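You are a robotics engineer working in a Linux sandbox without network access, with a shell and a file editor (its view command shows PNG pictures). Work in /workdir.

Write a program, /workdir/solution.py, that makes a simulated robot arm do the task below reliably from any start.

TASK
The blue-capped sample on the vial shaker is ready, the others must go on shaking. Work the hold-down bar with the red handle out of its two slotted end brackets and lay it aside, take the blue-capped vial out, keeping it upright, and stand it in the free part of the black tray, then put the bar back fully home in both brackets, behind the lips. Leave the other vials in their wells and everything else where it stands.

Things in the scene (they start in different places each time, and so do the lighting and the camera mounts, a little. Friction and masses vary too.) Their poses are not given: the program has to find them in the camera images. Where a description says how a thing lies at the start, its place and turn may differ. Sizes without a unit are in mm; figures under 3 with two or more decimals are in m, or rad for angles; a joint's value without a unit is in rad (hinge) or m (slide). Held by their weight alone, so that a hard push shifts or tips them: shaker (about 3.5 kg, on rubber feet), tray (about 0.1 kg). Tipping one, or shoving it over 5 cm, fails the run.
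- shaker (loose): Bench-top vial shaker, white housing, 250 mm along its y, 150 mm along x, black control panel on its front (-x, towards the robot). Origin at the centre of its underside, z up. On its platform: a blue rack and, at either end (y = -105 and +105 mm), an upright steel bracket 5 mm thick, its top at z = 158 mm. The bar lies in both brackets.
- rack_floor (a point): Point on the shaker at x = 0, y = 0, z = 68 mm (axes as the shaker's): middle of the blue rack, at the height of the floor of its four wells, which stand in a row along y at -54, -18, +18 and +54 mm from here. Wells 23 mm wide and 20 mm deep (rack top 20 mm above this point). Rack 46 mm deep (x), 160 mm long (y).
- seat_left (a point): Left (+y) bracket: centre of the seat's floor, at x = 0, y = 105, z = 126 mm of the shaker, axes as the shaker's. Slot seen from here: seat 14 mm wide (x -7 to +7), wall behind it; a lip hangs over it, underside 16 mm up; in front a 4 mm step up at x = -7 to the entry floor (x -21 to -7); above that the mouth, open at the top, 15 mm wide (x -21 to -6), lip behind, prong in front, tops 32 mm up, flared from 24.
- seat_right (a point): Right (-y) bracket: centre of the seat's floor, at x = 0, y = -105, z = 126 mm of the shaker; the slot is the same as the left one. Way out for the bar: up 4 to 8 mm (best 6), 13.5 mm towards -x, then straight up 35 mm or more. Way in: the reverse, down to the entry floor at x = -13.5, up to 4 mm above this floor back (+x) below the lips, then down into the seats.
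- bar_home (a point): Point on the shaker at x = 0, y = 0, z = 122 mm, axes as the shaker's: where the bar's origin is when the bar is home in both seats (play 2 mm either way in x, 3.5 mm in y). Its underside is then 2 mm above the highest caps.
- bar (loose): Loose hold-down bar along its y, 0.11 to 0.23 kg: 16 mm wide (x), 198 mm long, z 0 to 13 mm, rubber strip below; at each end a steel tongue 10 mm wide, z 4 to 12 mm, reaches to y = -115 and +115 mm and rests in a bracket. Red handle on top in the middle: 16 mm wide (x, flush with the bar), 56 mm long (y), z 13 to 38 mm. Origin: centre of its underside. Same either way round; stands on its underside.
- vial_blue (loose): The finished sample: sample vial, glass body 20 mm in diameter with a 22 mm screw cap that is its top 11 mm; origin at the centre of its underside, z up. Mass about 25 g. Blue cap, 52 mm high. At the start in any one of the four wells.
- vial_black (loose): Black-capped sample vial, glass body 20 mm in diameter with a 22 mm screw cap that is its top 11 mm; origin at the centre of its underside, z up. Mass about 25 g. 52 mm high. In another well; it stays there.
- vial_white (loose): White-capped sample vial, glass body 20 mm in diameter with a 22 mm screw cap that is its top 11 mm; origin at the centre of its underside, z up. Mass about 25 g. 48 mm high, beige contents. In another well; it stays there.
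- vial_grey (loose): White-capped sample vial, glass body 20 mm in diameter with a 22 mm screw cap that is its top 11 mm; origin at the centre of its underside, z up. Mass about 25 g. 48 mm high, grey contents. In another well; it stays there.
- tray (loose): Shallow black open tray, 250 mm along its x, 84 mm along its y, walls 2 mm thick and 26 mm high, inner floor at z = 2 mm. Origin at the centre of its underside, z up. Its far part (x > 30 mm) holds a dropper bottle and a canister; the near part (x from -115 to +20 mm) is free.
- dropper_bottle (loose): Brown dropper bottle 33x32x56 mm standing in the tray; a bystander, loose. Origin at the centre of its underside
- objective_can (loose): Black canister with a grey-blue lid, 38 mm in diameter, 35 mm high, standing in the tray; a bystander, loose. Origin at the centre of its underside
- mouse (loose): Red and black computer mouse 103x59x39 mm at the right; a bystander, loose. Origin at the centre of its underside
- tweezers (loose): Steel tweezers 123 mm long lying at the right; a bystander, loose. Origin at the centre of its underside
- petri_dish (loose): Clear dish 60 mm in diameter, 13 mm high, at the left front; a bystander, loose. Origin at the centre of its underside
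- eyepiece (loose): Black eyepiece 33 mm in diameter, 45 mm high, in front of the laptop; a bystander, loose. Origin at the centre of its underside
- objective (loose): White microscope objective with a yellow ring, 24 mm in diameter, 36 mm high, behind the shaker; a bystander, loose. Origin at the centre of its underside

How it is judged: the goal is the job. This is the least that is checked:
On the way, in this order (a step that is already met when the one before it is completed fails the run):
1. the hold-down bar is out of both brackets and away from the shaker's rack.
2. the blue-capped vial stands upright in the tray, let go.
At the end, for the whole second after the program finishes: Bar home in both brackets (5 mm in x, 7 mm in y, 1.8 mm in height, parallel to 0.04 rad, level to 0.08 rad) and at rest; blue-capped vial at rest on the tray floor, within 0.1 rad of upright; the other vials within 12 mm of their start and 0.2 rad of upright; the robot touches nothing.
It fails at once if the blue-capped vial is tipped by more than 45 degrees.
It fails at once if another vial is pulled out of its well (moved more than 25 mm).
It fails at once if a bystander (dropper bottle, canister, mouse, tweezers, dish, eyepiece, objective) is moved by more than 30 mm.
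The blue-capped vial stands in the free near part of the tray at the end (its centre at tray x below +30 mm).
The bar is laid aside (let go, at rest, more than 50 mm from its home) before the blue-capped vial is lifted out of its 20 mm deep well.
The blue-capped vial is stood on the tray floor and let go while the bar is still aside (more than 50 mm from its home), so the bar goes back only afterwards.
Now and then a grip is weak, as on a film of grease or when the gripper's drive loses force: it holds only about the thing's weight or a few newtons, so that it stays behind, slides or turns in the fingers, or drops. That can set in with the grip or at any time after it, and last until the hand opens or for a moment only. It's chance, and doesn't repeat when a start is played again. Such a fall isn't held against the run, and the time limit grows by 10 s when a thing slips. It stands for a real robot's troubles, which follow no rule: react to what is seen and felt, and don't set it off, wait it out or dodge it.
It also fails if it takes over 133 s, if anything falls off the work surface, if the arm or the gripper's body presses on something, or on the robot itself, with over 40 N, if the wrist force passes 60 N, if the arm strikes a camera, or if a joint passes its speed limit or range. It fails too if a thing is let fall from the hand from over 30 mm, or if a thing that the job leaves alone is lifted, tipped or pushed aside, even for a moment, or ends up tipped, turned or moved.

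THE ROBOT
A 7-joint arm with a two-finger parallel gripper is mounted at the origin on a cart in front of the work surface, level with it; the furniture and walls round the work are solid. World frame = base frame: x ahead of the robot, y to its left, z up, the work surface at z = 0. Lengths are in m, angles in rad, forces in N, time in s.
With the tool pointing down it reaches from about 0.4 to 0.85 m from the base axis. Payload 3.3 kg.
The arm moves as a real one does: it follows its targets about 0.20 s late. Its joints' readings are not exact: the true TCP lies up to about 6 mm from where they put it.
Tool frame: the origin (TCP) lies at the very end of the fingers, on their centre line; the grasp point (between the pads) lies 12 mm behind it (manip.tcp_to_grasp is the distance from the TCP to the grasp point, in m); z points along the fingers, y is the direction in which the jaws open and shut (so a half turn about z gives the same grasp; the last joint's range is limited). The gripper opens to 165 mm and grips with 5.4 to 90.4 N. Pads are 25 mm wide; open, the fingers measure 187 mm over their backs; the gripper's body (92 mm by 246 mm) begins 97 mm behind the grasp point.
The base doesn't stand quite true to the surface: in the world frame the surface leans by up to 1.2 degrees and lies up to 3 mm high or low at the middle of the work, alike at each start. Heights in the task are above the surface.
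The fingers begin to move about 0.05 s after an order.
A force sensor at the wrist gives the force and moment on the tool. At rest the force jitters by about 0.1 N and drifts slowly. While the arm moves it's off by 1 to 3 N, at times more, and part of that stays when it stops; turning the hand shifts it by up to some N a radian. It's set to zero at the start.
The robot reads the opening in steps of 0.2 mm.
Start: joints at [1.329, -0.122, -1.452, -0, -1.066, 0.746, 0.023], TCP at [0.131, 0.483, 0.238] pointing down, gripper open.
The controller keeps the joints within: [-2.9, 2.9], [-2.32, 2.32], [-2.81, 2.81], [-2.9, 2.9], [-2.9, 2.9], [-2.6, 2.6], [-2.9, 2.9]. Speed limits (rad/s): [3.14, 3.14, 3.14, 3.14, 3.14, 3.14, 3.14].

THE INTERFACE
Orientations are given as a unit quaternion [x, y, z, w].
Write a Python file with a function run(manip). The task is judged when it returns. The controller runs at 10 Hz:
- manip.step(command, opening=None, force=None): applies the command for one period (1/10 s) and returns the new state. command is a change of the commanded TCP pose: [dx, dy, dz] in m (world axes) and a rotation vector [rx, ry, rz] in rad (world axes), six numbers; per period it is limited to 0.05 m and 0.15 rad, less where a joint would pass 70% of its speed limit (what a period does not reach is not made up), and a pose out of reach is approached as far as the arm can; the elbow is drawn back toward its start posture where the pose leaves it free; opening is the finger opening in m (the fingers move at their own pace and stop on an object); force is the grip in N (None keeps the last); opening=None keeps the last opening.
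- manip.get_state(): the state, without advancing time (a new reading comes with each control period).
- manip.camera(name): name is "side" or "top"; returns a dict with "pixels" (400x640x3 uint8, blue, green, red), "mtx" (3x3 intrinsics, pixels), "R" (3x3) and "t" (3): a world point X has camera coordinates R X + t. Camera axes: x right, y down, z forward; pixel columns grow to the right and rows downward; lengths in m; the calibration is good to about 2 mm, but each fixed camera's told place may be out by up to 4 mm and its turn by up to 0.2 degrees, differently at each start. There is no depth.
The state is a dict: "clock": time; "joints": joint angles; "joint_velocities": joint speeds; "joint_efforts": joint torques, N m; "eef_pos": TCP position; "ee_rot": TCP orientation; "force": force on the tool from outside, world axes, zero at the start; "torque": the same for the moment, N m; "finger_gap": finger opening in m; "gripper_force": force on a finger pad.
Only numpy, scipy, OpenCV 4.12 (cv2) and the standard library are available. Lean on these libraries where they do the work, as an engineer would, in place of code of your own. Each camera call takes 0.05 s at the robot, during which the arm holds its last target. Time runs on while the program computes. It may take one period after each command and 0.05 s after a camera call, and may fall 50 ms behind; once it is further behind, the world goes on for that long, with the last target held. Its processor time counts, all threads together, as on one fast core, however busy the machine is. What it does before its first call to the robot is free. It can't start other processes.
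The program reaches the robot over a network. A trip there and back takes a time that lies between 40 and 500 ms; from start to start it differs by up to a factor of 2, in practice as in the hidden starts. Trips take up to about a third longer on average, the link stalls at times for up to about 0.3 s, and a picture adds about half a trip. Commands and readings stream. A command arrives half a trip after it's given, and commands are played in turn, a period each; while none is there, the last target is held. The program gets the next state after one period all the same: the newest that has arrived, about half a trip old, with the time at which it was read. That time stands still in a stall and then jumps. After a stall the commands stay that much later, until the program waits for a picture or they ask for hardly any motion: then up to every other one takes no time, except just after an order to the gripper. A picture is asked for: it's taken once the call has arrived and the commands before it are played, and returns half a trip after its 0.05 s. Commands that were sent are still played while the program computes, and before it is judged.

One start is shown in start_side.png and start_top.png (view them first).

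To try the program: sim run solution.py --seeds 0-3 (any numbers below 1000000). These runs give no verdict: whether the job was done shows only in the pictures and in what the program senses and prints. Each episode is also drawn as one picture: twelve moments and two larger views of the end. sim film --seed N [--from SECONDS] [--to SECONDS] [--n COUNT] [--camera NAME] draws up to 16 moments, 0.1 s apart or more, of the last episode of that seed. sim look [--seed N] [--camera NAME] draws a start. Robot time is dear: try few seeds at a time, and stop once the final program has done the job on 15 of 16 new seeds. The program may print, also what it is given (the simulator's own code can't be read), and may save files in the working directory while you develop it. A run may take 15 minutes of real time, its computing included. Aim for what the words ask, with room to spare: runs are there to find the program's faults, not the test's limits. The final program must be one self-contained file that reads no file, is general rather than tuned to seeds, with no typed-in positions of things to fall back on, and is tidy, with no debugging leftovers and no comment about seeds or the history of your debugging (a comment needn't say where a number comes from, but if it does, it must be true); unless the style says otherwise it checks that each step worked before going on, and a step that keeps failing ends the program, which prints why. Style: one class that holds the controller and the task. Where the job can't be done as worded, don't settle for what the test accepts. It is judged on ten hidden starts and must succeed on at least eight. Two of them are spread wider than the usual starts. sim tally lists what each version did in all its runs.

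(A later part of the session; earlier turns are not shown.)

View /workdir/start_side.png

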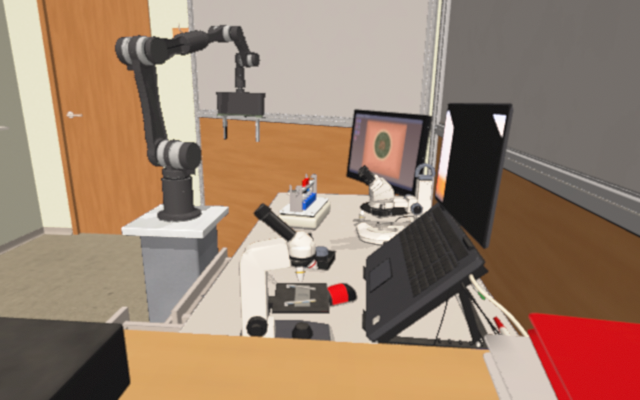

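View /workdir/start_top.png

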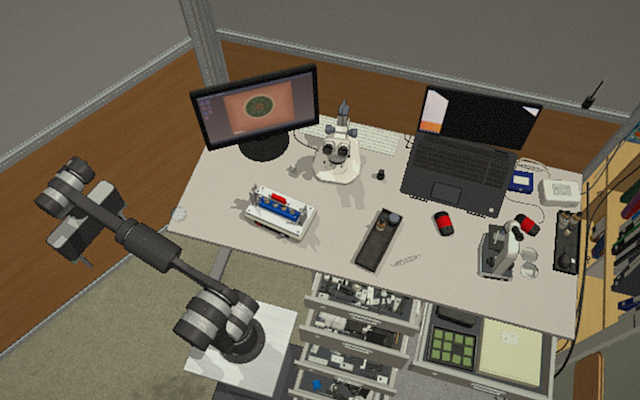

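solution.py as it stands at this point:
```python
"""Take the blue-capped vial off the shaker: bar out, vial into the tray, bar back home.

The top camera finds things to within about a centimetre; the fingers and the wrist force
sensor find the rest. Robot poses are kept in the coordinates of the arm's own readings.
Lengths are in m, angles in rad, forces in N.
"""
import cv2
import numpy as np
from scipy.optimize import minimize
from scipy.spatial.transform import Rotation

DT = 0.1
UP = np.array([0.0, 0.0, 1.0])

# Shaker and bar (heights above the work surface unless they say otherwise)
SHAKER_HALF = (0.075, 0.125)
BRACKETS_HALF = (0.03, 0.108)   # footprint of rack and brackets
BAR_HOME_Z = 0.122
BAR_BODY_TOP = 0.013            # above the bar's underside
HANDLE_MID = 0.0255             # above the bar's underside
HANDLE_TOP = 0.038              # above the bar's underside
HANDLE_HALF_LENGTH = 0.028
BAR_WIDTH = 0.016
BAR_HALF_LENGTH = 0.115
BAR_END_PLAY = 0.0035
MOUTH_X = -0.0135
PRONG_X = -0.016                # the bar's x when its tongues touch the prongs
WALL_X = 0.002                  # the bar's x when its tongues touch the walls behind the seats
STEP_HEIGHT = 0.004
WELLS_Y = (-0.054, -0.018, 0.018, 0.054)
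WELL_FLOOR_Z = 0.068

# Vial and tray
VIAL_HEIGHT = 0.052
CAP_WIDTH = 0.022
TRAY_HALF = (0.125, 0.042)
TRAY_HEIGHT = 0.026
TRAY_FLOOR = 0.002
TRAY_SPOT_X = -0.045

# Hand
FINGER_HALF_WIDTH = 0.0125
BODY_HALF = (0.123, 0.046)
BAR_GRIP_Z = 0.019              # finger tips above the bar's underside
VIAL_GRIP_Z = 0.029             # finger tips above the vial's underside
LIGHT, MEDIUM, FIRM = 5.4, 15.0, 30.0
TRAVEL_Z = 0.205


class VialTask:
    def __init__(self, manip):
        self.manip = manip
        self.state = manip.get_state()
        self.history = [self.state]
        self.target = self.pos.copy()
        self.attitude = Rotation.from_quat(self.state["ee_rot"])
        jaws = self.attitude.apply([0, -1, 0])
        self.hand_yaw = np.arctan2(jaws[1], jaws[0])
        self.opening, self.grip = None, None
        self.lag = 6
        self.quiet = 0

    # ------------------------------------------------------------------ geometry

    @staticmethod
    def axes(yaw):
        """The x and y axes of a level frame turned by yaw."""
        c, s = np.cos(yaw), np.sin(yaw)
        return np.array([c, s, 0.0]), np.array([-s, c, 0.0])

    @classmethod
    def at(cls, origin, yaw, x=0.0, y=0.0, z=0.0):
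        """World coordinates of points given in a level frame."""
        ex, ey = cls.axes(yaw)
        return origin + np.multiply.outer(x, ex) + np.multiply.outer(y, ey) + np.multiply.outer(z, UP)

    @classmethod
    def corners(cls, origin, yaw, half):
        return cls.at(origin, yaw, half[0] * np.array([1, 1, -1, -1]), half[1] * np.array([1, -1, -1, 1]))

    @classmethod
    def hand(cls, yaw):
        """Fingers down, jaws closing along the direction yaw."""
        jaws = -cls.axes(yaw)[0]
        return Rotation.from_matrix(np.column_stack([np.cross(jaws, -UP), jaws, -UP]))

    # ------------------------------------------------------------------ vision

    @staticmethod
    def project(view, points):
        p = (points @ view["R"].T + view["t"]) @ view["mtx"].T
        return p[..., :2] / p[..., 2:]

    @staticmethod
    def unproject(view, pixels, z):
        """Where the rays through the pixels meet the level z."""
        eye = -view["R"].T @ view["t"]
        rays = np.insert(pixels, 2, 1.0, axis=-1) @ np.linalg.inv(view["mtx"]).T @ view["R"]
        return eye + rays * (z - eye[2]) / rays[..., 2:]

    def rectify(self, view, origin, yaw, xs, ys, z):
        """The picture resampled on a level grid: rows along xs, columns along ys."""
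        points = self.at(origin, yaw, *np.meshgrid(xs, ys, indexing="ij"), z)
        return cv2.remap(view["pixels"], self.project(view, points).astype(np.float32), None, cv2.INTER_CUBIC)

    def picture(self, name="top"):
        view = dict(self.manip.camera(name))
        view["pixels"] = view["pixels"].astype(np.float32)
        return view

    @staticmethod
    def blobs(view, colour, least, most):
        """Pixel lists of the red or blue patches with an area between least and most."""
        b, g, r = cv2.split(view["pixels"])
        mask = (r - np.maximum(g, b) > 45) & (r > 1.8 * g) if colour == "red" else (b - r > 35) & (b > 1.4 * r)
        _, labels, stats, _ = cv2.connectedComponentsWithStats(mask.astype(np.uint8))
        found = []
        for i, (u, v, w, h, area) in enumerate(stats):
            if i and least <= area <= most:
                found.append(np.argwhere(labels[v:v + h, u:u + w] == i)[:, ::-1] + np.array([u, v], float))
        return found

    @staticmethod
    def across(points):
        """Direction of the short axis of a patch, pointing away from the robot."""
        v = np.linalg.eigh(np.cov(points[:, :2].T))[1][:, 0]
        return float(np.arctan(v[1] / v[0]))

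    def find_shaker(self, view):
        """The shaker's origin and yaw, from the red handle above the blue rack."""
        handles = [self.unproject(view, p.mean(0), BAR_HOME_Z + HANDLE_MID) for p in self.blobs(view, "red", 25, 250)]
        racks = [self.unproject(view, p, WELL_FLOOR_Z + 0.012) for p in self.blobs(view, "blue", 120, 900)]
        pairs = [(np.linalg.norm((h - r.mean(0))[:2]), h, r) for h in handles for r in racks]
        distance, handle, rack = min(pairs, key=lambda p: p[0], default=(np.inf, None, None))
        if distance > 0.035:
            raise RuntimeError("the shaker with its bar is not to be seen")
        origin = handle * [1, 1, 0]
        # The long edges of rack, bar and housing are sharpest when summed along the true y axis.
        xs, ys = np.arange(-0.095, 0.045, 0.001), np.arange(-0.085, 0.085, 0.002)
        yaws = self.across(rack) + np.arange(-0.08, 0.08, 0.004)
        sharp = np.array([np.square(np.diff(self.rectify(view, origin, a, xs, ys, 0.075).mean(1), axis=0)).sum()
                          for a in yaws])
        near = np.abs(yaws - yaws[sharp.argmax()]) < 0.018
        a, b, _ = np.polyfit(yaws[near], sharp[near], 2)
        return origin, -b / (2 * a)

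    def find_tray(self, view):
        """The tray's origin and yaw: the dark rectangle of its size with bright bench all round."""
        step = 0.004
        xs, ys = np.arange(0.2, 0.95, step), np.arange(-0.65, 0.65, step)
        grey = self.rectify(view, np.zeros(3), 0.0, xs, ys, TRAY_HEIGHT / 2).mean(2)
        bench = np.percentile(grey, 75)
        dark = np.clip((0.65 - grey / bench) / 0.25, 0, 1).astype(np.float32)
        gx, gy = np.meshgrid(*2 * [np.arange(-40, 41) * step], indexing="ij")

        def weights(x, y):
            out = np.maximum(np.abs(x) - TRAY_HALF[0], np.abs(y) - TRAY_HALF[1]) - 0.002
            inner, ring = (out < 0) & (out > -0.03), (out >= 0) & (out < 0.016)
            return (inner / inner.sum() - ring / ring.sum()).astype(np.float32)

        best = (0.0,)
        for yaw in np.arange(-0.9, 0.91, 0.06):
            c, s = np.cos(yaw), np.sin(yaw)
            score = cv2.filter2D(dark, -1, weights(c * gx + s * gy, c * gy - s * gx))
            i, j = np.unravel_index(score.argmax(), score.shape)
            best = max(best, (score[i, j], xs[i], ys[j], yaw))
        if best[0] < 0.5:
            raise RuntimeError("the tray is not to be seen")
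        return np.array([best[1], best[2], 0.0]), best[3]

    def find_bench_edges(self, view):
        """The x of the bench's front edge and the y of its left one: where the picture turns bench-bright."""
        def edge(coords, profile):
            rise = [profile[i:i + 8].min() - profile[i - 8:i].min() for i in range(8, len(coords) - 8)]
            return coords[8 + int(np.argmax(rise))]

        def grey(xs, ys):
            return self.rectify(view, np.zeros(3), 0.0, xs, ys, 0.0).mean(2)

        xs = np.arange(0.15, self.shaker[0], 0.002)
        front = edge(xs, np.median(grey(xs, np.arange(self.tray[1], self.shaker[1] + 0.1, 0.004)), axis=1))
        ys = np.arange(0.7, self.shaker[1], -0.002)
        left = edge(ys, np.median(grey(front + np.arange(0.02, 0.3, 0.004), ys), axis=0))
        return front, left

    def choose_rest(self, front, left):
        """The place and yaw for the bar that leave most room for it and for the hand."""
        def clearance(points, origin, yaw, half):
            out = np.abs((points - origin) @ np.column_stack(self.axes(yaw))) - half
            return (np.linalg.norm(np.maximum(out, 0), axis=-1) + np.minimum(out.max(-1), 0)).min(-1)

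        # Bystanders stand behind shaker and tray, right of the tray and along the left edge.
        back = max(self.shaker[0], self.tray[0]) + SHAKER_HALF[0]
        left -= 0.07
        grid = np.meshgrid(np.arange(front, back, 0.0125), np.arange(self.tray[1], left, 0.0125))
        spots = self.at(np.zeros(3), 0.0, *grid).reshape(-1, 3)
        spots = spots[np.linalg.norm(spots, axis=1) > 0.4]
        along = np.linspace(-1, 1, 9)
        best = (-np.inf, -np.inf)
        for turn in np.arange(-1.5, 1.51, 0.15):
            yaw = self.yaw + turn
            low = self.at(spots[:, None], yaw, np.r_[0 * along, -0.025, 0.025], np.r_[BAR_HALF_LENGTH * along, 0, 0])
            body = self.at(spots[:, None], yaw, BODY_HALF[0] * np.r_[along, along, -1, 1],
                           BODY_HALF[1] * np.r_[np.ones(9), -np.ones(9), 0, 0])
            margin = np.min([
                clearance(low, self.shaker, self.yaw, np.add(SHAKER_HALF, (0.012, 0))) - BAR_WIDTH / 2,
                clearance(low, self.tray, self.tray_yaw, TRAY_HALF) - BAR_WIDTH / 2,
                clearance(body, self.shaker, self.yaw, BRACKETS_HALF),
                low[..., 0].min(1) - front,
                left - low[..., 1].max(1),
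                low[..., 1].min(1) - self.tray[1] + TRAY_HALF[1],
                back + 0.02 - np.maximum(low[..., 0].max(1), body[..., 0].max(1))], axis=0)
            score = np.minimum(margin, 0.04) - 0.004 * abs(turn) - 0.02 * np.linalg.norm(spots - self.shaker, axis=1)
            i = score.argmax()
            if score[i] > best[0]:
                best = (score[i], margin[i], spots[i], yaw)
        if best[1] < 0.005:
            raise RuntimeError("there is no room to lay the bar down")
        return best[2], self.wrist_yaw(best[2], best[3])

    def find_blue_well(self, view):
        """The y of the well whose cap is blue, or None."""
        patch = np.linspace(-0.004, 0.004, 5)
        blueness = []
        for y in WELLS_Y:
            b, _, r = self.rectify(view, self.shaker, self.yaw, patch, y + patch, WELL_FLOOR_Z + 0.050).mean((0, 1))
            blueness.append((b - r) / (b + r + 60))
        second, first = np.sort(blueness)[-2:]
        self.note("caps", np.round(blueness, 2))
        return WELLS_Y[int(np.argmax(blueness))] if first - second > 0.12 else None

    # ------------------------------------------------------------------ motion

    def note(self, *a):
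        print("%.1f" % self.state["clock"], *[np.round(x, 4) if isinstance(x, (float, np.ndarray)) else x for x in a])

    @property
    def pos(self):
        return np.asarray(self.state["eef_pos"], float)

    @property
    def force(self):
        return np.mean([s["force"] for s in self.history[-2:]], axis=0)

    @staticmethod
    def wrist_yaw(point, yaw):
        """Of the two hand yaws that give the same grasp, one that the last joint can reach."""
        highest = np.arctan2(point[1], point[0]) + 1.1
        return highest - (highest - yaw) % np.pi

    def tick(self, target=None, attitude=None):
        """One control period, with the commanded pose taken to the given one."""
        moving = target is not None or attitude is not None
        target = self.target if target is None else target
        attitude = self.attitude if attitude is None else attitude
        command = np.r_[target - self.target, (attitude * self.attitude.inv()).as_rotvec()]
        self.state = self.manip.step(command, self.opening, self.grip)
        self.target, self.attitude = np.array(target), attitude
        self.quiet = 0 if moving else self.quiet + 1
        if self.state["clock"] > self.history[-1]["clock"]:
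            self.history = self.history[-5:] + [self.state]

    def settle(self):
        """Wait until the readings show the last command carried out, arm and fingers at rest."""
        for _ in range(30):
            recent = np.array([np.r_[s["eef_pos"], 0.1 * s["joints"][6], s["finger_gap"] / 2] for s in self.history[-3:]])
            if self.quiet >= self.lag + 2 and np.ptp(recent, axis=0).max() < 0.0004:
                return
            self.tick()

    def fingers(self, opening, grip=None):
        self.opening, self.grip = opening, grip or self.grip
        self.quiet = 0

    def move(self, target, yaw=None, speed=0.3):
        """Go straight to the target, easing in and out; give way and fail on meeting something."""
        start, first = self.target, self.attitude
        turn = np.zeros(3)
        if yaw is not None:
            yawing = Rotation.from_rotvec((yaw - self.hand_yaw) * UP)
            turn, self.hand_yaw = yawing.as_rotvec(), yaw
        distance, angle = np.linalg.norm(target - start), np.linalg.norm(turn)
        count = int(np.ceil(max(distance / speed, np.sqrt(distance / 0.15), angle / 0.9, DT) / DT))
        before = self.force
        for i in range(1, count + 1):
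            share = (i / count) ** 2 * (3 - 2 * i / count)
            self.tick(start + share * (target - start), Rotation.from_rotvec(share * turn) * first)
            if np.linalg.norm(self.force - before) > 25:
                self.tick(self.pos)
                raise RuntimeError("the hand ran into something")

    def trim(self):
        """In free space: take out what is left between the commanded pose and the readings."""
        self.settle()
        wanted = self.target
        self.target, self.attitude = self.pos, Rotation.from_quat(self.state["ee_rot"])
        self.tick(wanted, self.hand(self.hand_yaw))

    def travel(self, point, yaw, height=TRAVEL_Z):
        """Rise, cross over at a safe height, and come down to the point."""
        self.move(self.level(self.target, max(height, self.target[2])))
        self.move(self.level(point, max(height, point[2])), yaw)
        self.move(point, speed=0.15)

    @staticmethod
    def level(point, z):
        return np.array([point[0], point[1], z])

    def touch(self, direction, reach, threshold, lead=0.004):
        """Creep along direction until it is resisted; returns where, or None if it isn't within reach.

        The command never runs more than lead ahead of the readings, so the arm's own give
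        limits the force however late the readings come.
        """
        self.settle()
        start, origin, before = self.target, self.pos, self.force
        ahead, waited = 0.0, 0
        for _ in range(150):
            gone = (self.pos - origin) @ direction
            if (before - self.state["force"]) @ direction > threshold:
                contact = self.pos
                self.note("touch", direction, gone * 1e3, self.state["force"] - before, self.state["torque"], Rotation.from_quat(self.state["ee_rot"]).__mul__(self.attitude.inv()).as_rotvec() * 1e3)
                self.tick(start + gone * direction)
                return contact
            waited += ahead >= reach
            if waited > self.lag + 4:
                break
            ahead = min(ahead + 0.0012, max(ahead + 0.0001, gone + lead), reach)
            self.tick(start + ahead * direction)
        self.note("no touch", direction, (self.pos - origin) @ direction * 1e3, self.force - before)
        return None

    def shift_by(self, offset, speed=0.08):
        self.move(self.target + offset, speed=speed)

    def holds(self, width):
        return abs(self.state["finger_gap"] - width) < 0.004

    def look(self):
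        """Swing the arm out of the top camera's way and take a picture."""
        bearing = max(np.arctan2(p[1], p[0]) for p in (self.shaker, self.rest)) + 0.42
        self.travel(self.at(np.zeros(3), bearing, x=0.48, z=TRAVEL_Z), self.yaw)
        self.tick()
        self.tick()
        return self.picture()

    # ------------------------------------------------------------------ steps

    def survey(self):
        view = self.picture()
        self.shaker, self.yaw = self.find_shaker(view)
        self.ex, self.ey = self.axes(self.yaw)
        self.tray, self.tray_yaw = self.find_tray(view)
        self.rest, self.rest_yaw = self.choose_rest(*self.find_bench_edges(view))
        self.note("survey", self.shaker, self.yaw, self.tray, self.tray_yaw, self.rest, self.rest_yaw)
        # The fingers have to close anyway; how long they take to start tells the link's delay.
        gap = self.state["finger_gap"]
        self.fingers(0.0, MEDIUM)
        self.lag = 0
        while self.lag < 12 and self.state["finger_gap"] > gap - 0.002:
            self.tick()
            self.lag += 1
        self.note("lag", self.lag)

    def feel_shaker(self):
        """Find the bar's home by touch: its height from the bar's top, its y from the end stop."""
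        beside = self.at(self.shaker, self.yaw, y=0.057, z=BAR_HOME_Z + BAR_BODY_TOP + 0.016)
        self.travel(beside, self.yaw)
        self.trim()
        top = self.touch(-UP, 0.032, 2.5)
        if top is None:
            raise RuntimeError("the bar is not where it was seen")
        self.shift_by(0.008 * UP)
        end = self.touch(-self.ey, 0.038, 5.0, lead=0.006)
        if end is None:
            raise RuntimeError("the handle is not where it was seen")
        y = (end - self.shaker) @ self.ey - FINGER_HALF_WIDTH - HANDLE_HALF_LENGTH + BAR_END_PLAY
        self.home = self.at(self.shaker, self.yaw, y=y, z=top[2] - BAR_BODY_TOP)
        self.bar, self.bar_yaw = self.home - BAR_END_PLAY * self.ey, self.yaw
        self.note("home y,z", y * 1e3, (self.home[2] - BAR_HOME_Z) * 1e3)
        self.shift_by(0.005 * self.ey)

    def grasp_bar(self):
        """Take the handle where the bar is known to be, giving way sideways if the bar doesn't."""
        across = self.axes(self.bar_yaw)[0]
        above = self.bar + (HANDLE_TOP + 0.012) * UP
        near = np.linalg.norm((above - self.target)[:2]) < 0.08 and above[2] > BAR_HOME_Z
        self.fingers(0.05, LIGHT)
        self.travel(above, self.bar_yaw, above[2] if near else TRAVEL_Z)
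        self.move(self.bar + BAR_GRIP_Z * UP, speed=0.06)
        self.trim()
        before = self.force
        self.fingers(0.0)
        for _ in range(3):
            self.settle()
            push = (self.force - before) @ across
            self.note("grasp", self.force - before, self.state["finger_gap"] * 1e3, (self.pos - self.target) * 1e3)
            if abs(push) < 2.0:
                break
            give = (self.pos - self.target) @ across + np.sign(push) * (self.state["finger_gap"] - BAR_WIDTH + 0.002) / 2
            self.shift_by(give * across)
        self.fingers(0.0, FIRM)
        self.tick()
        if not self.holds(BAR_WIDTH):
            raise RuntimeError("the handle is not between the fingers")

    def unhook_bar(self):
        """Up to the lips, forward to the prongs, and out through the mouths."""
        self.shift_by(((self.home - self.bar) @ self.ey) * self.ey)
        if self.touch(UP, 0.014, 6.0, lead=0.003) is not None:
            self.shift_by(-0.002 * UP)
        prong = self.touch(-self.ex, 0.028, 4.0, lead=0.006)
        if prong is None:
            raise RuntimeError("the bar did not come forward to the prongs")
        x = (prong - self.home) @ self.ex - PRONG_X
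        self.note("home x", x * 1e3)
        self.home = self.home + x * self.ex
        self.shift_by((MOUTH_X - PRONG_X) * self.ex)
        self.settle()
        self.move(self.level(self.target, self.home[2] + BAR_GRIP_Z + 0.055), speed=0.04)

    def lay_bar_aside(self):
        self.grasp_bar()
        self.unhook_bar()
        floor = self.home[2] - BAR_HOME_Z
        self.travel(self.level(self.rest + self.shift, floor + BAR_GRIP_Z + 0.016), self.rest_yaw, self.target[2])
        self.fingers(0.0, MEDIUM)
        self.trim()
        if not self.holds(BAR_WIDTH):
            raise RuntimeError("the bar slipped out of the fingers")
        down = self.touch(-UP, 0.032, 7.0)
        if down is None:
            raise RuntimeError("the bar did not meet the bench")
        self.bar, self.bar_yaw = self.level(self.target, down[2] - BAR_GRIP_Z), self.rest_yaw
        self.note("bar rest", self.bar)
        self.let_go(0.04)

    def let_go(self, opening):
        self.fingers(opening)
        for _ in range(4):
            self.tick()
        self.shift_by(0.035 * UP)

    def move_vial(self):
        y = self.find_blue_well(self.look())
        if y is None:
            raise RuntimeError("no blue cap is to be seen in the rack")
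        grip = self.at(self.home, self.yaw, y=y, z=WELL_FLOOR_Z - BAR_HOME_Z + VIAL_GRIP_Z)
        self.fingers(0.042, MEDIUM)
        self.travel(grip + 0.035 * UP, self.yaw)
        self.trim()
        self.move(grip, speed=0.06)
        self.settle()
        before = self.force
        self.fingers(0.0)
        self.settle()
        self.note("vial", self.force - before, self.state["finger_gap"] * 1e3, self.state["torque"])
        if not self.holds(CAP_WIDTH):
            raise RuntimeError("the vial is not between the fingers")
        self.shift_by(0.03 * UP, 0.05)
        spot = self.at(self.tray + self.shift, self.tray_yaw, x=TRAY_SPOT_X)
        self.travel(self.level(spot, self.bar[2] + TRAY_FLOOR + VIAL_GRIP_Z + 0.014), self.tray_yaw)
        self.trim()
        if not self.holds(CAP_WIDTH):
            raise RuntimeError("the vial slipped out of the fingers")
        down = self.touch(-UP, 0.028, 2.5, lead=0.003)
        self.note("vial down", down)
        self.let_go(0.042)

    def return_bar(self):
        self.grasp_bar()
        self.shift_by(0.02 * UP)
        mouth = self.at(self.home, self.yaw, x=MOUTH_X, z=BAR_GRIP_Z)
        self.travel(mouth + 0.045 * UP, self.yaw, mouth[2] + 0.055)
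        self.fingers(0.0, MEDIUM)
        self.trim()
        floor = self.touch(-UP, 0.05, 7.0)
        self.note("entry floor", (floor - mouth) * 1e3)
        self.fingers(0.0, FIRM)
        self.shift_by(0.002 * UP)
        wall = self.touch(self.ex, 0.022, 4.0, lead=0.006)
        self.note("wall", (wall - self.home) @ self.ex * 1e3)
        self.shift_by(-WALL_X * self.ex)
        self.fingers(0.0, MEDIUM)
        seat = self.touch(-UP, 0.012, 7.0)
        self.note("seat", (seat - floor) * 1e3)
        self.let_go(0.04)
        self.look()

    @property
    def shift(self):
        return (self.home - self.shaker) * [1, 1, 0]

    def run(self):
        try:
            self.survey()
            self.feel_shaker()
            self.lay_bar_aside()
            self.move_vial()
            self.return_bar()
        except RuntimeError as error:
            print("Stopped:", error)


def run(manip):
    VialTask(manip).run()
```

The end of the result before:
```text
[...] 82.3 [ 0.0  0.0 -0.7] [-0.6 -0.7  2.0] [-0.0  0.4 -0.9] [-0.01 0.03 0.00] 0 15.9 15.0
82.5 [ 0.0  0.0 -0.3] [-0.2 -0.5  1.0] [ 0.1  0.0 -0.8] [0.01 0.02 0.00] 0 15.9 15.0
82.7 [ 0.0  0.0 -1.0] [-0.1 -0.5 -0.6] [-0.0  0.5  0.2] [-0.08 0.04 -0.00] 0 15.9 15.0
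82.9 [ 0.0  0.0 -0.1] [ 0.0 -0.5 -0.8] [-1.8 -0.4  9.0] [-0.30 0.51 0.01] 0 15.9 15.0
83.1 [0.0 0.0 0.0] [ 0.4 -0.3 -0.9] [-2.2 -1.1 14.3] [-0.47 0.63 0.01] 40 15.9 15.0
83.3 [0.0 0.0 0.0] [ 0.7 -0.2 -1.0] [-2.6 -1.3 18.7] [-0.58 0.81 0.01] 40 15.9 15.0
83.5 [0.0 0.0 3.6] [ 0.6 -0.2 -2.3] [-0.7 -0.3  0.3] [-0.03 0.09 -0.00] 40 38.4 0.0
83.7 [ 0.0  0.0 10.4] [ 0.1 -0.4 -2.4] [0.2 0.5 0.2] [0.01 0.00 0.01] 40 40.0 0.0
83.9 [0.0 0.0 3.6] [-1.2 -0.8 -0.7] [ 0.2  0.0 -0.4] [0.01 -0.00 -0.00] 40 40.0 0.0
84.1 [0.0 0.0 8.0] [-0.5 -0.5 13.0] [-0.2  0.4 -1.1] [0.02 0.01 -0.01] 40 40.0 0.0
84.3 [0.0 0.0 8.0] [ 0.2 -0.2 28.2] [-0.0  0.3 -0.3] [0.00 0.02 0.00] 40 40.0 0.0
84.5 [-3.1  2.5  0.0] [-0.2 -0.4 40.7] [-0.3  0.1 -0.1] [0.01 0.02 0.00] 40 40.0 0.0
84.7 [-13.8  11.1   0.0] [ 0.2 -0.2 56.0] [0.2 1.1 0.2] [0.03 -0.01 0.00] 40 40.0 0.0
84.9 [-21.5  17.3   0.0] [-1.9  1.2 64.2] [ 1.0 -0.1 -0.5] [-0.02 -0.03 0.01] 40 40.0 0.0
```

```bash
cd /workdir; python3 - <<'E'
s=open('solution.py').read()
i=s.index('    def settle(self)'); j=s.index('    def fingers(')
s=s[:i]+'''    def settle(self):
        """Wait until the readings show the last command carried out: arm, fingers and force at rest."""
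        for _ in range(self.lag + 14):
            recent = self.history[-3:]
            motion = np.ptp([np.r_[s["eef_pos"], s["finger_gap"] / 2] for s in recent], axis=0).max()
            load = np.ptp([s["force"] for s in recent], axis=0).max()
            if self.quiet >= self.lag + 3 and motion < 0.0005 and load < 1.0:
                return
            self.tick()

'''+s[j:]
s=s.replace("count = int(np.ceil(max(distance / speed, np.sqrt(distance / 0.15), angle / 0.9, DT) / DT))",
"duration = max(distance / speed, np.sqrt(distance / 0.2), angle / 0.9, (distance / 0.4 + angle) / 1.35)\n        count = int(np.ceil(duration / DT - 0.01))")
s=s.replace("self.move(point, speed=0.15)","self.move(point, speed=0.2)")
i=s.index('    def holds(self'); 
s=s[:i]+'''    def holds(self, width):
        return abs(self.state["finger_gap"] - width) < 0.004

    def check_hold(self, width, name):
        if not self.holds(width):
            raise RuntimeError(f"the {name} is not between the fingers")

    def let_go(self):
        """Open the fingers a little and draw them up clear of the thing."""
        self.fingers(max(self.state["finger_gap"], BAR_WIDTH) + 0.022)
        for _ in range(4):
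            self.tick()
        self.shift_by(0.035 * UP)

    def look(self):
        """Swing the arm out of the top camera's way and take a picture."""
        bearing = max(np.arctan2(p[1], p[0]) for p in (self.shaker, self.rest)) + 0.42
        self.travel(self.at(np.zeros(3), bearing, x=0.48, z=TRAVEL_Z), self.yaw)
        return self.picture()

    # ------------------------------------------------------------------ finding the shaker

    def survey(self):
        view = self.picture()
        self.shaker, self.yaw = self.find_shaker(view)
        self.ex, self.ey = self.axes(self.yaw)
        self.tray, self.tray_yaw = self.find_tray(view)
        self.rest, self.rest_yaw = self.choose_rest(*self.find_bench_edges(view))
        self.first_view = view
        self.note("survey", self.shaker, self.yaw, self.tray, self.tray_yaw, self.rest, self.rest_yaw)
        # The fingers have to close anyway; how long they take to start tells the link's delay.
        gap = self.state["finger_gap"]
        self.fingers(0.0, MEDIUM)
        self.lag = 0
        while self.lag < 7 and self.state["finger_gap"] > gap - 0.002:
            self.tick()
            self.lag += 1
        self.note("lag", self.lag)

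    def feel_shaker(self):
        """Find the bar's home by touch: its height from the bar's top, its y from the end stop."""
        self.travel(self.at(self.shaker, self.yaw, y=0.057, z=BAR_HOME_Z + BAR_BODY_TOP + 0.012), self.yaw)
        self.trim()
        top = self.touch(-UP, 0.026, 2.5)
        if top is None:
            raise RuntimeError("the bar is not where it was seen")
        self.shift_by(0.008 * UP)
        end = self.touch(-self.ey, 0.038, 5.0, lead=0.007)
        if end is None:
            raise RuntimeError("the handle is not where it was seen")
        y = (end - self.shaker) @ self.ey - FINGER_HALF_WIDTH - HANDLE_HALF_LENGTH + BAR_END_PLAY
        self.home = self.at(self.shaker, self.yaw, y=y, z=top[2] - BAR_BODY_TOP)
        self.bar, self.bar_yaw = self.home - BAR_END_PLAY * self.ey, self.yaw
        self.note("home y,z", y * 1e3, (self.home[2] - BAR_HOME_Z) * 1e3)
        self.shift_by(0.005 * self.ey)

    @property
    def offset(self):
        """What to add to a point found by the camera to get it in the arm's coordinates."""
        return self.home - self.shaker - BAR_HOME_Z * UP

    def in_brackets(self, point):
        d = point - self.home
        return -0.024 < d @ self.ex < 0.012 and abs(d @ self.ey) < 0.012 and d[2] > -0.01

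    # ------------------------------------------------------------------ the bar

    def see_bar(self, view):
        """Where the bar stands, from the one red patch that was not there at the start."""
        def patches(v):
            return self.blobs(v, "red", 25, 200)

        home = self.project(view, self.shaker + (BAR_HOME_Z + HANDLE_MID) * UP)
        others = [p.mean(0) for p in self.blobs(self.first_view, "red", 8, 2000) if np.linalg.norm(p.mean(0) - home) > 3]
        new = [p for p in patches(view) if all(np.linalg.norm(p.mean(0) - q) > 4 for q in others)]
        if not new:
            raise RuntimeError("the bar is not to be seen")
        pixels = max(new, key=len)
        for z in (BAR_HOME_Z, 0.0):
            points = self.unproject(view, pixels, z + HANDLE_MID)
            bar = points.mean(0) - HANDLE_MID * UP + self.offset
            if self.in_brackets(bar):
                return bar, self.yaw
        return bar, self.wrist_yaw(bar, self.across(points))

    def grasp_bar(self):
        """Take the handle, giving way sideways if the bar doesn't."""
        if self.bar is None:
            self.bar, self.bar_yaw = self.see_bar(self.look())
            self.note("bar seen", self.bar, self.bar_yaw, (self.bar - self.home) * 1e3)
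        across = self.axes(self.bar_yaw)[0]
        above = self.bar + (HANDLE_TOP + 0.012) * UP
        near = np.linalg.norm((above - self.target)[:2]) < (0.08 if self.in_brackets(self.bar) else 0.01)
        self.fingers(0.05, LIGHT)
        self.travel(above, self.bar_yaw, above[2] if near else TRAVEL_Z)
        self.move(self.bar + BAR_GRIP_Z * UP, speed=0.06)
        self.trim()
        self.bar = None
        before = self.force
        self.fingers(0.0)
        for _ in range(3):
            self.settle()
            push = (self.force - before) @ across
            self.note("grasp", self.force - before, self.state["finger_gap"] * 1e3, (self.pos - self.target) * 1e3)
            if abs(push) < 2.0:
                break
            give = (self.pos - self.target) @ across + np.sign(push) * (self.state["finger_gap"] - BAR_WIDTH + 0.003) / 2
            self.shift_by(give * across)
        self.fingers(0.0, FIRM)
        self.tick()
        self.check_hold(BAR_WIDTH, "handle")

    def unhook_bar(self):
        """Up off the seats, forward to the prongs, and out through the mouths."""
        if not self.home_felt:
            self.home = self.home + (self.target - self.home) @ self.ex * self.ex
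            self.home_felt = True
        self.shift_by((self.home - self.target) @ self.ey * self.ey)
        if self.touch(UP, 0.0065, 5.0, lead=0.003) is not None:
            self.shift_by(-0.002 * UP)
        prong = self.touch(-self.ex, (self.target - self.home) @ self.ex - PRONG_X + 0.008, 3.5, lead=0.006)
        error = np.inf if prong is None else (prong - self.home) @ self.ex - PRONG_X
        self.note("home x", error * 1e3)
        self.check_hold(BAR_WIDTH, "handle")
        if abs(error) > 0.005 or self.state["finger_gap"] > BAR_WIDTH + 0.0015:
            raise RuntimeError("the bar did not come forward to the prongs")
        self.home = self.home + error * self.ex
        self.shift_by((MOUTH_X - PRONG_X) * self.ex)
        self.settle()
        self.move(self.level(self.target, self.home[2] + BAR_GRIP_Z + 0.055), speed=0.04)
        self.settle()
        self.check_hold(BAR_WIDTH, "handle")

    def lay_bar_aside(self):
        self.grasp_bar()
        if self.in_brackets(self.target - BAR_GRIP_Z * UP):
            self.unhook_bar()
        spot = self.rest + self.offset
        self.travel(spot + (BAR_GRIP_Z + 0.014) * UP, self.rest_yaw, self.home[2] + BAR_GRIP_Z + 0.055)
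        self.fingers(0.0, MEDIUM)
        self.trim()
        self.check_hold(BAR_WIDTH, "handle")
        down = self.touch(-UP, 0.026, 7.0)
        self.check_hold(BAR_WIDTH, "handle")
        height = spot[2] if down is None else min(down[2] - BAR_GRIP_Z, spot[2] + 0.004)
        laid = self.level(self.target, height)
        self.let_go()
        self.view = self.look()
        self.bar, self.bar_yaw = self.see_bar(self.view)
        self.note("bar rest", laid, (self.bar - laid) * 1e3, self.bar_yaw - self.rest_yaw)
        if np.linalg.norm((self.bar - laid)[:2]) > 0.012:
            raise RuntimeError("the bar is not where it was laid")
        self.bar, self.bar_yaw = laid, self.rest_yaw

    def return_bar(self):
        self.grasp_bar()
        mouth = self.at(self.home, self.yaw, x=MOUTH_X, z=BAR_GRIP_Z)
        if not self.in_brackets(self.target - BAR_GRIP_Z * UP):
            self.travel(mouth + 0.043 * UP, self.yaw, mouth[2] + 0.055)
            self.fingers(0.0, MEDIUM)
            self.trim()
            self.check_hold(BAR_WIDTH, "handle")
            floor = self.touch(-UP, 0.047, 7.0)
            if floor is None or floor[2] - mouth[2] > STEP_HEIGHT + 0.01:
                raise RuntimeError("the bar did not come down on the entry floors")
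            self.note("entry floor", (floor - mouth) * 1e3)
        self.fingers(0.0, FIRM)
        self.shift_by(0.002 * UP)
        entry = self.target[2] - 0.002
        wall = self.touch(self.ex, (self.home - self.target) @ self.ex + WALL_X + 0.006, 3.5, lead=0.006)
        if wall is None or abs((wall - self.home) @ self.ex - WALL_X) > 0.003:
            raise RuntimeError("the bar did not go back under the lips")
        self.note("wall", (wall - self.home) @ self.ex * 1e3)
        self.shift_by(-WALL_X * self.ex)
        self.fingers(0.0, MEDIUM)
        seat = self.touch(-UP, 0.011, 5.0, lead=0.003)
        self.note("seat", None if seat is None else (seat[2] - entry) * 1e3)
        self.let_go()
        self.bar, self.bar_yaw = self.see_bar(self.look())
        self.note("bar final", (self.bar - self.home) @ self.ex * 1e3, (self.bar - self.home) @ self.ey * 1e3)
        if abs((self.bar - self.home) @ self.ex) > 0.0045 or not self.in_brackets(self.bar):
            raise RuntimeError("the bar is not home")

    def give_up_bar(self):
        """After a failed try: set the bar down on what is under it, if it is still held, and let go."""
        if self.opening > 0:
            return
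        held = self.holds(BAR_WIDTH)
        if held:
            hooked = self.in_brackets(self.target - BAR_GRIP_Z * UP)
            floor = self.home[2] if hooked else self.offset[2]
            self.fingers(0.0, MEDIUM)
            self.touch(-UP, self.target[2] - floor - BAR_GRIP_Z, 5.0)
            if hooked and self.target[2] < floor + BAR_GRIP_Z + 0.008:
                self.bar, self.bar_yaw = self.level(self.pos, floor), self.yaw
        self.let_go()

    # ------------------------------------------------------------------ the vial

    def cap_seen_at(self, view, point):
        """Whether the blue cap of a vial standing at the point shows in the picture."""
        top = point - self.offset + (VIAL_HEIGHT - 0.005) * UP
        return any(np.linalg.norm(self.unproject(view, p.mean(0), top[2]) - top) < 0.014
                   for p in self.blobs(view, "blue", 12, 120))

    def move_vial(self):
        view, self.view = self.view or self.look(), None
        y = self.find_blue_well(view)
        if y is None:
            raise RuntimeError("no blue cap is to be seen in the rack")
        grip = self.at(self.home, self.yaw, y=y, z=WELL_FLOOR_Z - BAR_HOME_Z + VIAL_GRIP_Z)
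        self.fingers(0.042, MEDIUM)
        self.travel(grip + 0.035 * UP, self.yaw)
        self.move(grip, speed=0.06)
        self.trim()
        before = self.force
        self.fingers(0.0)
        self.settle()
        self.note("vial", self.force - before, self.state["finger_gap"] * 1e3, self.state["torque"])
        self.check_hold(CAP_WIDTH, "vial")
        self.shift_by(0.03 * UP, 0.05)
        self.settle()
        self.check_hold(CAP_WIDTH, "vial")
        spot = self.at(self.tray + self.offset, self.tray_yaw, x=TRAY_SPOT_X, z=TRAY_FLOOR)
        self.travel(spot + (VIAL_GRIP_Z + 0.012) * UP, self.tray_yaw)
        self.trim()
        self.check_hold(CAP_WIDTH, "vial")
        down = self.touch(-UP, 0.026, 2.5)
        self.note("vial down", None if down is None else (down - spot - VIAL_GRIP_Z * UP) * 1e3)
        self.let_go()
        self.travel(self.level(self.bar, TRAVEL_Z), self.bar_yaw)
        if not (self.cap_seen_at(self.picture(), spot) or self.cap_seen_at(self.look(), spot)):
            raise RuntimeError("the vial is not standing in the tray")

    def give_up_vial(self):
        if self.opening == 0:
            self.let_go()

    # ------------------------------------------------------------------ the job

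    def attempt(self, step, give_up):
        for tries_left in reversed(range(TRIES)):
            try:
                return step()
            except RuntimeError as error:
                self.note(f"{step.__name__}: {error}")
                give_up()
                if not tries_left:
                    raise

    def run(self):
        try:
            self.survey()
            self.feel_shaker()
            self.attempt(self.lay_bar_aside, self.give_up_bar)
            self.attempt(self.move_vial, self.give_up_vial)
            self.attempt(self.return_bar, self.give_up_bar)
            print("Done: the vial stands in the tray and the bar is home.")
        except RuntimeError as error:
            print("Stopped:", error)


def run(manip):
    VialTask(manip).run()
'''
s=s.replace("TRAVEL_Z = 0.205\n","TRAVEL_Z = 0.205\nTRIES = 3\n").replace("        self.quiet = 0\n\n    # ---","        self.quiet = 0\n        self.home_felt = False\n\n    # ---",1)
open('solution.py','w').write(s)
E
cat solution.py wrap.py > dev.py; time sim run dev.py --seeds 2-9 > o.txt; grep -v -E " touch " o.txt | cut -c1-170
```

```text
seed 2: ran (84.66 s, 0.22 s of it while the program computed)
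  peaks (forces smoothed over 0.04 s; joint_speed as a share of its limit): {'wrist_N': 19.1, 'joint_speed': 0.32}
  printed:
    0.0 survey [0.5567 0.1577 0.    ] -0.2506 [ 0.56  -0.242  0.   ] -0.24 [ 0.405  -0.1045  0.    ] -0.2506
    0.9 lag 4
    12.9 home y,z -6.6729 -1.364
    16.6 grasp [-7.6918  3.1833  7.2369] 17.512 [-3.3847  0.5785 -0.4682]
    18.2 grasp [-0.0411  0.4623 -2.5991] 16.119 [ 0.1024 -0.2976 -0.6537]
    25.4 home x -2.04
    40.4 bar rest [ 0.3959 -0.1091 -0.0039] [-1.7058 -2.3267  2.5409] -0.0289
    40.4 caps [-0.04  0.76 -0.08 -0.04]
    45.2 vial [-0.1145  0.2347  0.1907] 21.492 [ 0.0044  0.011  -0.0063]
    54.9 vial down [-0.1488 -0.3026 -5.4648]
    61.7 grasp [-0.1874 -0.1699  1.262 ] 16.119 [-0.1454 -0.0307 -0.3628]
    73.3 entry floor [0.0909 0.0709 2.9587]
    77.3 wall 2.3027
    80.3 seat -4.4626
    82.7 bar final 0.2367 -1.9746
    Done: the vial stands in the tray and the bar is home.
    log 6617
seed 3: ran (94.27 s, 0.18 s of it while the program computed)
  peaks (forces smoothed over 0.04 s; joint_speed as a share of its limit): {'wrist_N': 20.44, 'joint_speed': 0.41}
  printed:
    0.0 survey [0.4886 0.1743 0.    ] 0.0458 [ 0.492 -0.258  0.   ] 0.12 [ 0.399 -0.058  0.   ] 0.3458
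    1.1 lag 5
    12.5 home y,z 2.1756 0.0067
    16.4 grasp [0.0911 0.0118 1.2181] 15.92 [ 0.0945 -0.1355 -0.2561]
    23.9 home x -0.0801
    38.4 bar rest [ 0.3988 -0.0558 -0.0023] [ 1.0213 -0.2737  2.3245] 0.0193
    38.4 caps [ 0.79 -0.03 -0.08 -0.03]
    43.4 vial [-0.174   0.0099  0.1922] 21.89 [-0.0005  0.0296  0.0057]
    44.9 move_vial: the vial is not between the fingers
    47.5 caps [ 0.79 -0.04 -0.07 -0.03]
    52.6 vial [-0.173  -0.0913  0.2635] 21.492 [0.0122 0.021  0.0088]
    62.8 vial down [-0.023  -0.0821 -5.6466]
    69.8 grasp [-0.2957 -0.2719  0.833 ] 15.92 [ 0.0089  0.0535 -0.2901]
    82.1 entry floor [0.1891 0.1281 3.544 ]
    86.4 wall 2.33
    89.8 seat -4.4154
    92.1 bar final 1.1864 0.0792
    Done: the vial stands in the tray and the bar is home.
    log 0546
seed 4: ran (102.11 s, 0.22 s of it while the program computed)
  peaks (forces smoothed over 0.04 s; joint_speed as a share of its limit): {'wrist_N': 19.73, 'joint_speed': 0.49}
  printed:
    0.0 survey [0.5465 0.1746 0.    ] -0.2579 [ 0.504 -0.266  0.   ] -0.18 [ 0.4075 -0.0535  0.    ] 0.3421
    1.3 lag 6
    14.1 home y,z 3.5814 -1.1762
    18.0 grasp [0.3255 0.2827 1.5787] 15.92 [ 0.5167 -0.142  -0.2231]
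    22.5 home x 15.9399
    22.5 lay_bar_aside: the bar did not come forward to the prongs
    28.3 grasp [ 0.1337 -0.5397 -0.1322] 15.92 [ 0.0548 -0.2221 -0.1626]
    36.0 home x 1.9089
    51.0 bar rest [ 0.4103 -0.0505 -0.0027] [-0.7831  2.8674  1.57  ] -0.0122
    51.0 caps [ 0.   -0.1   0.01  0.77]
    56.3 vial [ 0.214  -0.136   0.5341] 21.293 [ 0.0194 -0.0311  0.0118]
    67.8 vial down [ 0.1397 -0.1111 -6.2137]
    75.3 grasp [ 0.4767 -0.4426  0.3243] 15.92 [ 0.0077 -0.0124 -0.2548]
    89.2 entry floor [0.1608 0.0554 3.652 ]
    93.7 wall 2.3709
    97.5 seat -4.6617
    99.8 bar final 0.2098 0.9815
    Done: the vial stands in the tray and the bar is home.
    log 3302
seed 5: ran (96.72 s, 0.22 s of it while the program computed)
  peaks (forces smoothed over 0.04 s; joint_speed as a share of its limit): {'wrist_N': 19.59, 'joint_speed': 0.3}
  printed:
    0.0 survey [0.5888 0.1816 0.    ] -0.137 [ 0.468 -0.182  0.   ] -0.3 [0.3865 0.1805 0.    ] -0.137
    1.2 lag 5
    13.7 home y,z 1.8986 -1.5141
    17.5 grasp [-0.2442  0.2326  0.716 ] 15.92 [ 0.081  -0.1248 -0.2931]
    22.6 home x 13.7796
    22.6 lay_bar_aside: the bar did not come forward to the prongs
    28.1 grasp [-0.0589 -0.2162  0.2182] 15.92 [ 0.4043 -0.0983 -0.1261]
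    35.3 home x -0.1274
    48.9 bar rest [0.3866 0.1824 0.001 ] [ 2.5464  2.1211 -2.4776] -0.0521
    48.9 caps [ 0.01  0.01 -0.14  0.68]
    54.0 vial [ 0.2315 -0.0511  1.2579] 21.293 [-0.0103 -0.0302 -0.0177]
    64.4 vial down [ 0.1123 -0.0451 -3.7479]
    71.7 grasp [-0.116   0.0273 -0.0235] 15.92 [-0.0297  0.1855 -0.2613]
    84.4 entry floor [ 0.2509 -0.2252  3.6236]
    88.6 wall 2.4349
    92.0 seat -4.4752
    94.6 bar final 2.1769 -0.0811
    Done: the vial stands in the tray and the bar is home.
    log 8841
seed 6: ran (90.07 s, 0.23 s of it while the program computed)
  peaks (forces smoothed over 0.04 s; joint_speed as a share of its limit): {'wrist_N': 21.69, 'joint_speed': 0.3}
  printed:
    0.0 survey [0.5539 0.2485 0.    ] -0.0785 [ 0.528 -0.214  0.   ] -0.0 [0.401 0.061 0.   ] -0.0785
    1.2 lag 6
    13.4 home y,z -3.0656 -0.083
    17.4 grasp [-5.1366  1.9389  4.6241] 17.114 [-1.3996 -0.133  -0.3815]
    19.0 grasp [-1.871e-01  8.721e-01 -8.000e-04] 16.119 [ 0.5125 -0.2353 -0.8612]
    26.9 home x -1.5922
    41.7 bar rest [ 0.3957  0.0583 -0.0013] [ 0.0867 -1.5457  1.2406] -0.0651
    41.7 caps [-0.07  0.02  0.61  0.02]
    46.9 vial [-0.139  -0.0092  0.7026] 21.492 [0.0212 0.0114 0.0201]
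    57.7 vial down [ 0.0729 -0.0691 -6.2235]
    64.7 grasp [-0.8027  0.4052  1.2087] 16.119 [-0.0651  0.05   -0.2579]
    77.6 entry floor [-0.0379  0.1301  3.0657]
    81.9 wall 2.1327
    85.4 seat -4.5803
    87.9 bar final -0.5237 0.6299
    Done: the vial stands in the tray and the bar is home.
    log 8220
seed 7: ran (84.59 s, 0.23 s of it while the program computed)
  peaks (forces smoothed over 0.04 s; joint_speed as a share of its limit): {'wrist_N': 18.71, 'joint_speed': 0.34}
  printed:
    0.0 survey [0.5214 0.1709 0.    ] -0.168 [ 0.552 -0.322  0.   ] -0.0 [ 0.4405 -0.1095  0.    ] -0.168
    0.9 lag 4
    12.8 home y,z -7.2288 -0.6382
    16.5 grasp [-4.6353  0.995   1.03  ] 16.915 [-1.7954 -0.3587 -0.8167]
    17.6 grasp [-2.3022  0.3297 -0.5506] 16.119 [ 0.6218 -0.3144 -0.1474]
    18.4 grasp [ 0.1391  0.0501 -0.3537] 15.92 [ 1.0409 -0.2129  0.0976]
    25.3 home x -0.8179
    41.7 bar rest [ 0.434  -0.1157 -0.0006] [-0.2103 -5.01    0.    ] -0.0855
    41.7 caps [ 0.78 -0.1  -0.01 -0.01]
    46.5 vial [-0.1978 -0.1595 -0.1071] 21.492 [ 0.0075  0.0154 -0.009 ]
    56.3 vial down [-0.1325 -0.2821 -7.1069]
    63.0 grasp [-0.0224 -0.3632  0.3251] 15.92 [-0.016  -0.0042 -0.3277]
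    73.4 entry floor [0.1616 0.0102 6.7287]
    77.2 wall 2.5308
    80.3 seat -4.4489
    82.7 bar final 0.8814 -1.9181
    Done: the vial stands in the tray and the bar is home.
    log 1675
seed 8: ran (95.96 s, 0.22 s of it while the program computed)
  peaks (forces smoothed over 0.04 s; joint_speed as a share of its limit): {'wrist_N': 18.43, 'joint_speed': 0.5}
  printed:
    0.0 survey [0.5227 0.1332 0.    ] 0.1636 [ 0.528 -0.254  0.   ] -0.0 [ 0.474 -0.104  0.   ] -1.0364
    1.2 lag 5
    13.5 home y,z -1.4404 -0.9069
    17.1 grasp [-1.4132  0.0399  1.691 ] 16.119 [-0.1617 -0.1825 -0.2386]
    21.4 home x 15.573
    21.4 lay_bar_aside: the bar did not come forward to the prongs
    26.8 grasp [-0.3989 -0.0455  0.5367] 15.92 [-0.0275 -0.2581 -0.1623]
    34.4 home x -2.489
    49.3 bar rest [ 0.4718 -0.1058 -0.0039] [-2.4412 -3.2244  3.0077] -0.0137
    49.3 caps [-0.14 -0.01 -0.01  0.76]
    54.1 vial [-0.3663 -0.1146  0.4028] 21.293 [ 0.0173 -0.008  -0.0534]
    64.6 vial down [ 1.9000e-03 -1.1950e-01 -6.6702e+00]
    71.6 grasp [ 0.6621 -0.0549  0.1572] 15.92 [ 0.168  -0.0645 -0.3362]
    84.2 entry floor [0.2009 0.2334 3.5073]
    88.2 wall 2.1653
    91.4 seat -4.5151
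    93.8 bar final 0.7121 -0.6979
    Done: the vial stands in the tray and the bar is home.
    log 7802
seed 9: ran (83.18 s, 0.26 s of it while the program computed)
  peaks (forces smoothed over 0.04 s; joint_speed as a share of its limit): {'wrist_N': 20.4, 'joint_speed': 0.36}
  printed:
    0.0 survey [0.5927 0.1862 0.    ] 0.1581 [ 0.528 -0.258  0.   ] -0.24 [0.407 0.117 0.   ] 0.1581
    1.0 lag 4
    12.4 home y,z -1.4518 -1.2315
    15.9 grasp [-9.7435  0.7533 11.2143] 17.313 [-4.9439 -1.1084 -0.4889]
    16.8 grasp [-3.0632  1.4822  4.9355] 16.318 [ 0.2684 -0.2684 -0.9673]
    18.2 grasp [ 0.2031  0.4391 -1.5543] 16.119 [-0.129  -0.3039 -0.6831]
    25.6 home x -0.8968
    38.6 bar rest [ 0.3978  0.1141 -0.0005] [ 0.3345 -0.3631 -0.7046] -0.0712
    38.6 caps [-0.   -0.1  -0.01  0.8 ]
    43.4 vial [0.4156 0.1952 0.618 ] 21.293 [ 0.0045 -0.0109  0.0129]
    53.5 vial down [-0.0273 -0.1282 -6.0666]
    60.6 grasp [-0.3072  0.0028  0.9512] 16.119 [-0.023   0.0437 -0.3134]
    71.9 entry floor [0.0247 0.0248 2.9346]
    75.8 wall 2.3744
    78.7 seat -4.4122
    81.2 bar final 0.1115 -0.0477
    Done: the vial stands in the tray and the bar is home.
    log 2611
seed 2 drawn, picture: /workdir/pics/film_23_2.png
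seed 3 drawn, picture: /workdir/pics/film_23_3.png
seed 4 drawn, picture: /workdir/pics/film_23_4.png
seed 5 drawn, picture: /workdir/pics/film_23_5.png
seed 6 drawn, picture: /workdir/pics/film_23_6.png
seed 7 drawn, picture: /workdir/pics/film_23_7.png
seed 8 drawn, picture: /workdir/pics/film_23_8.png
seed 9 drawn, picture: /workdir/pics/film_23_9.png
8 run

real	4m21.016s
user	0m0.026s
sys	0m0.007s
```

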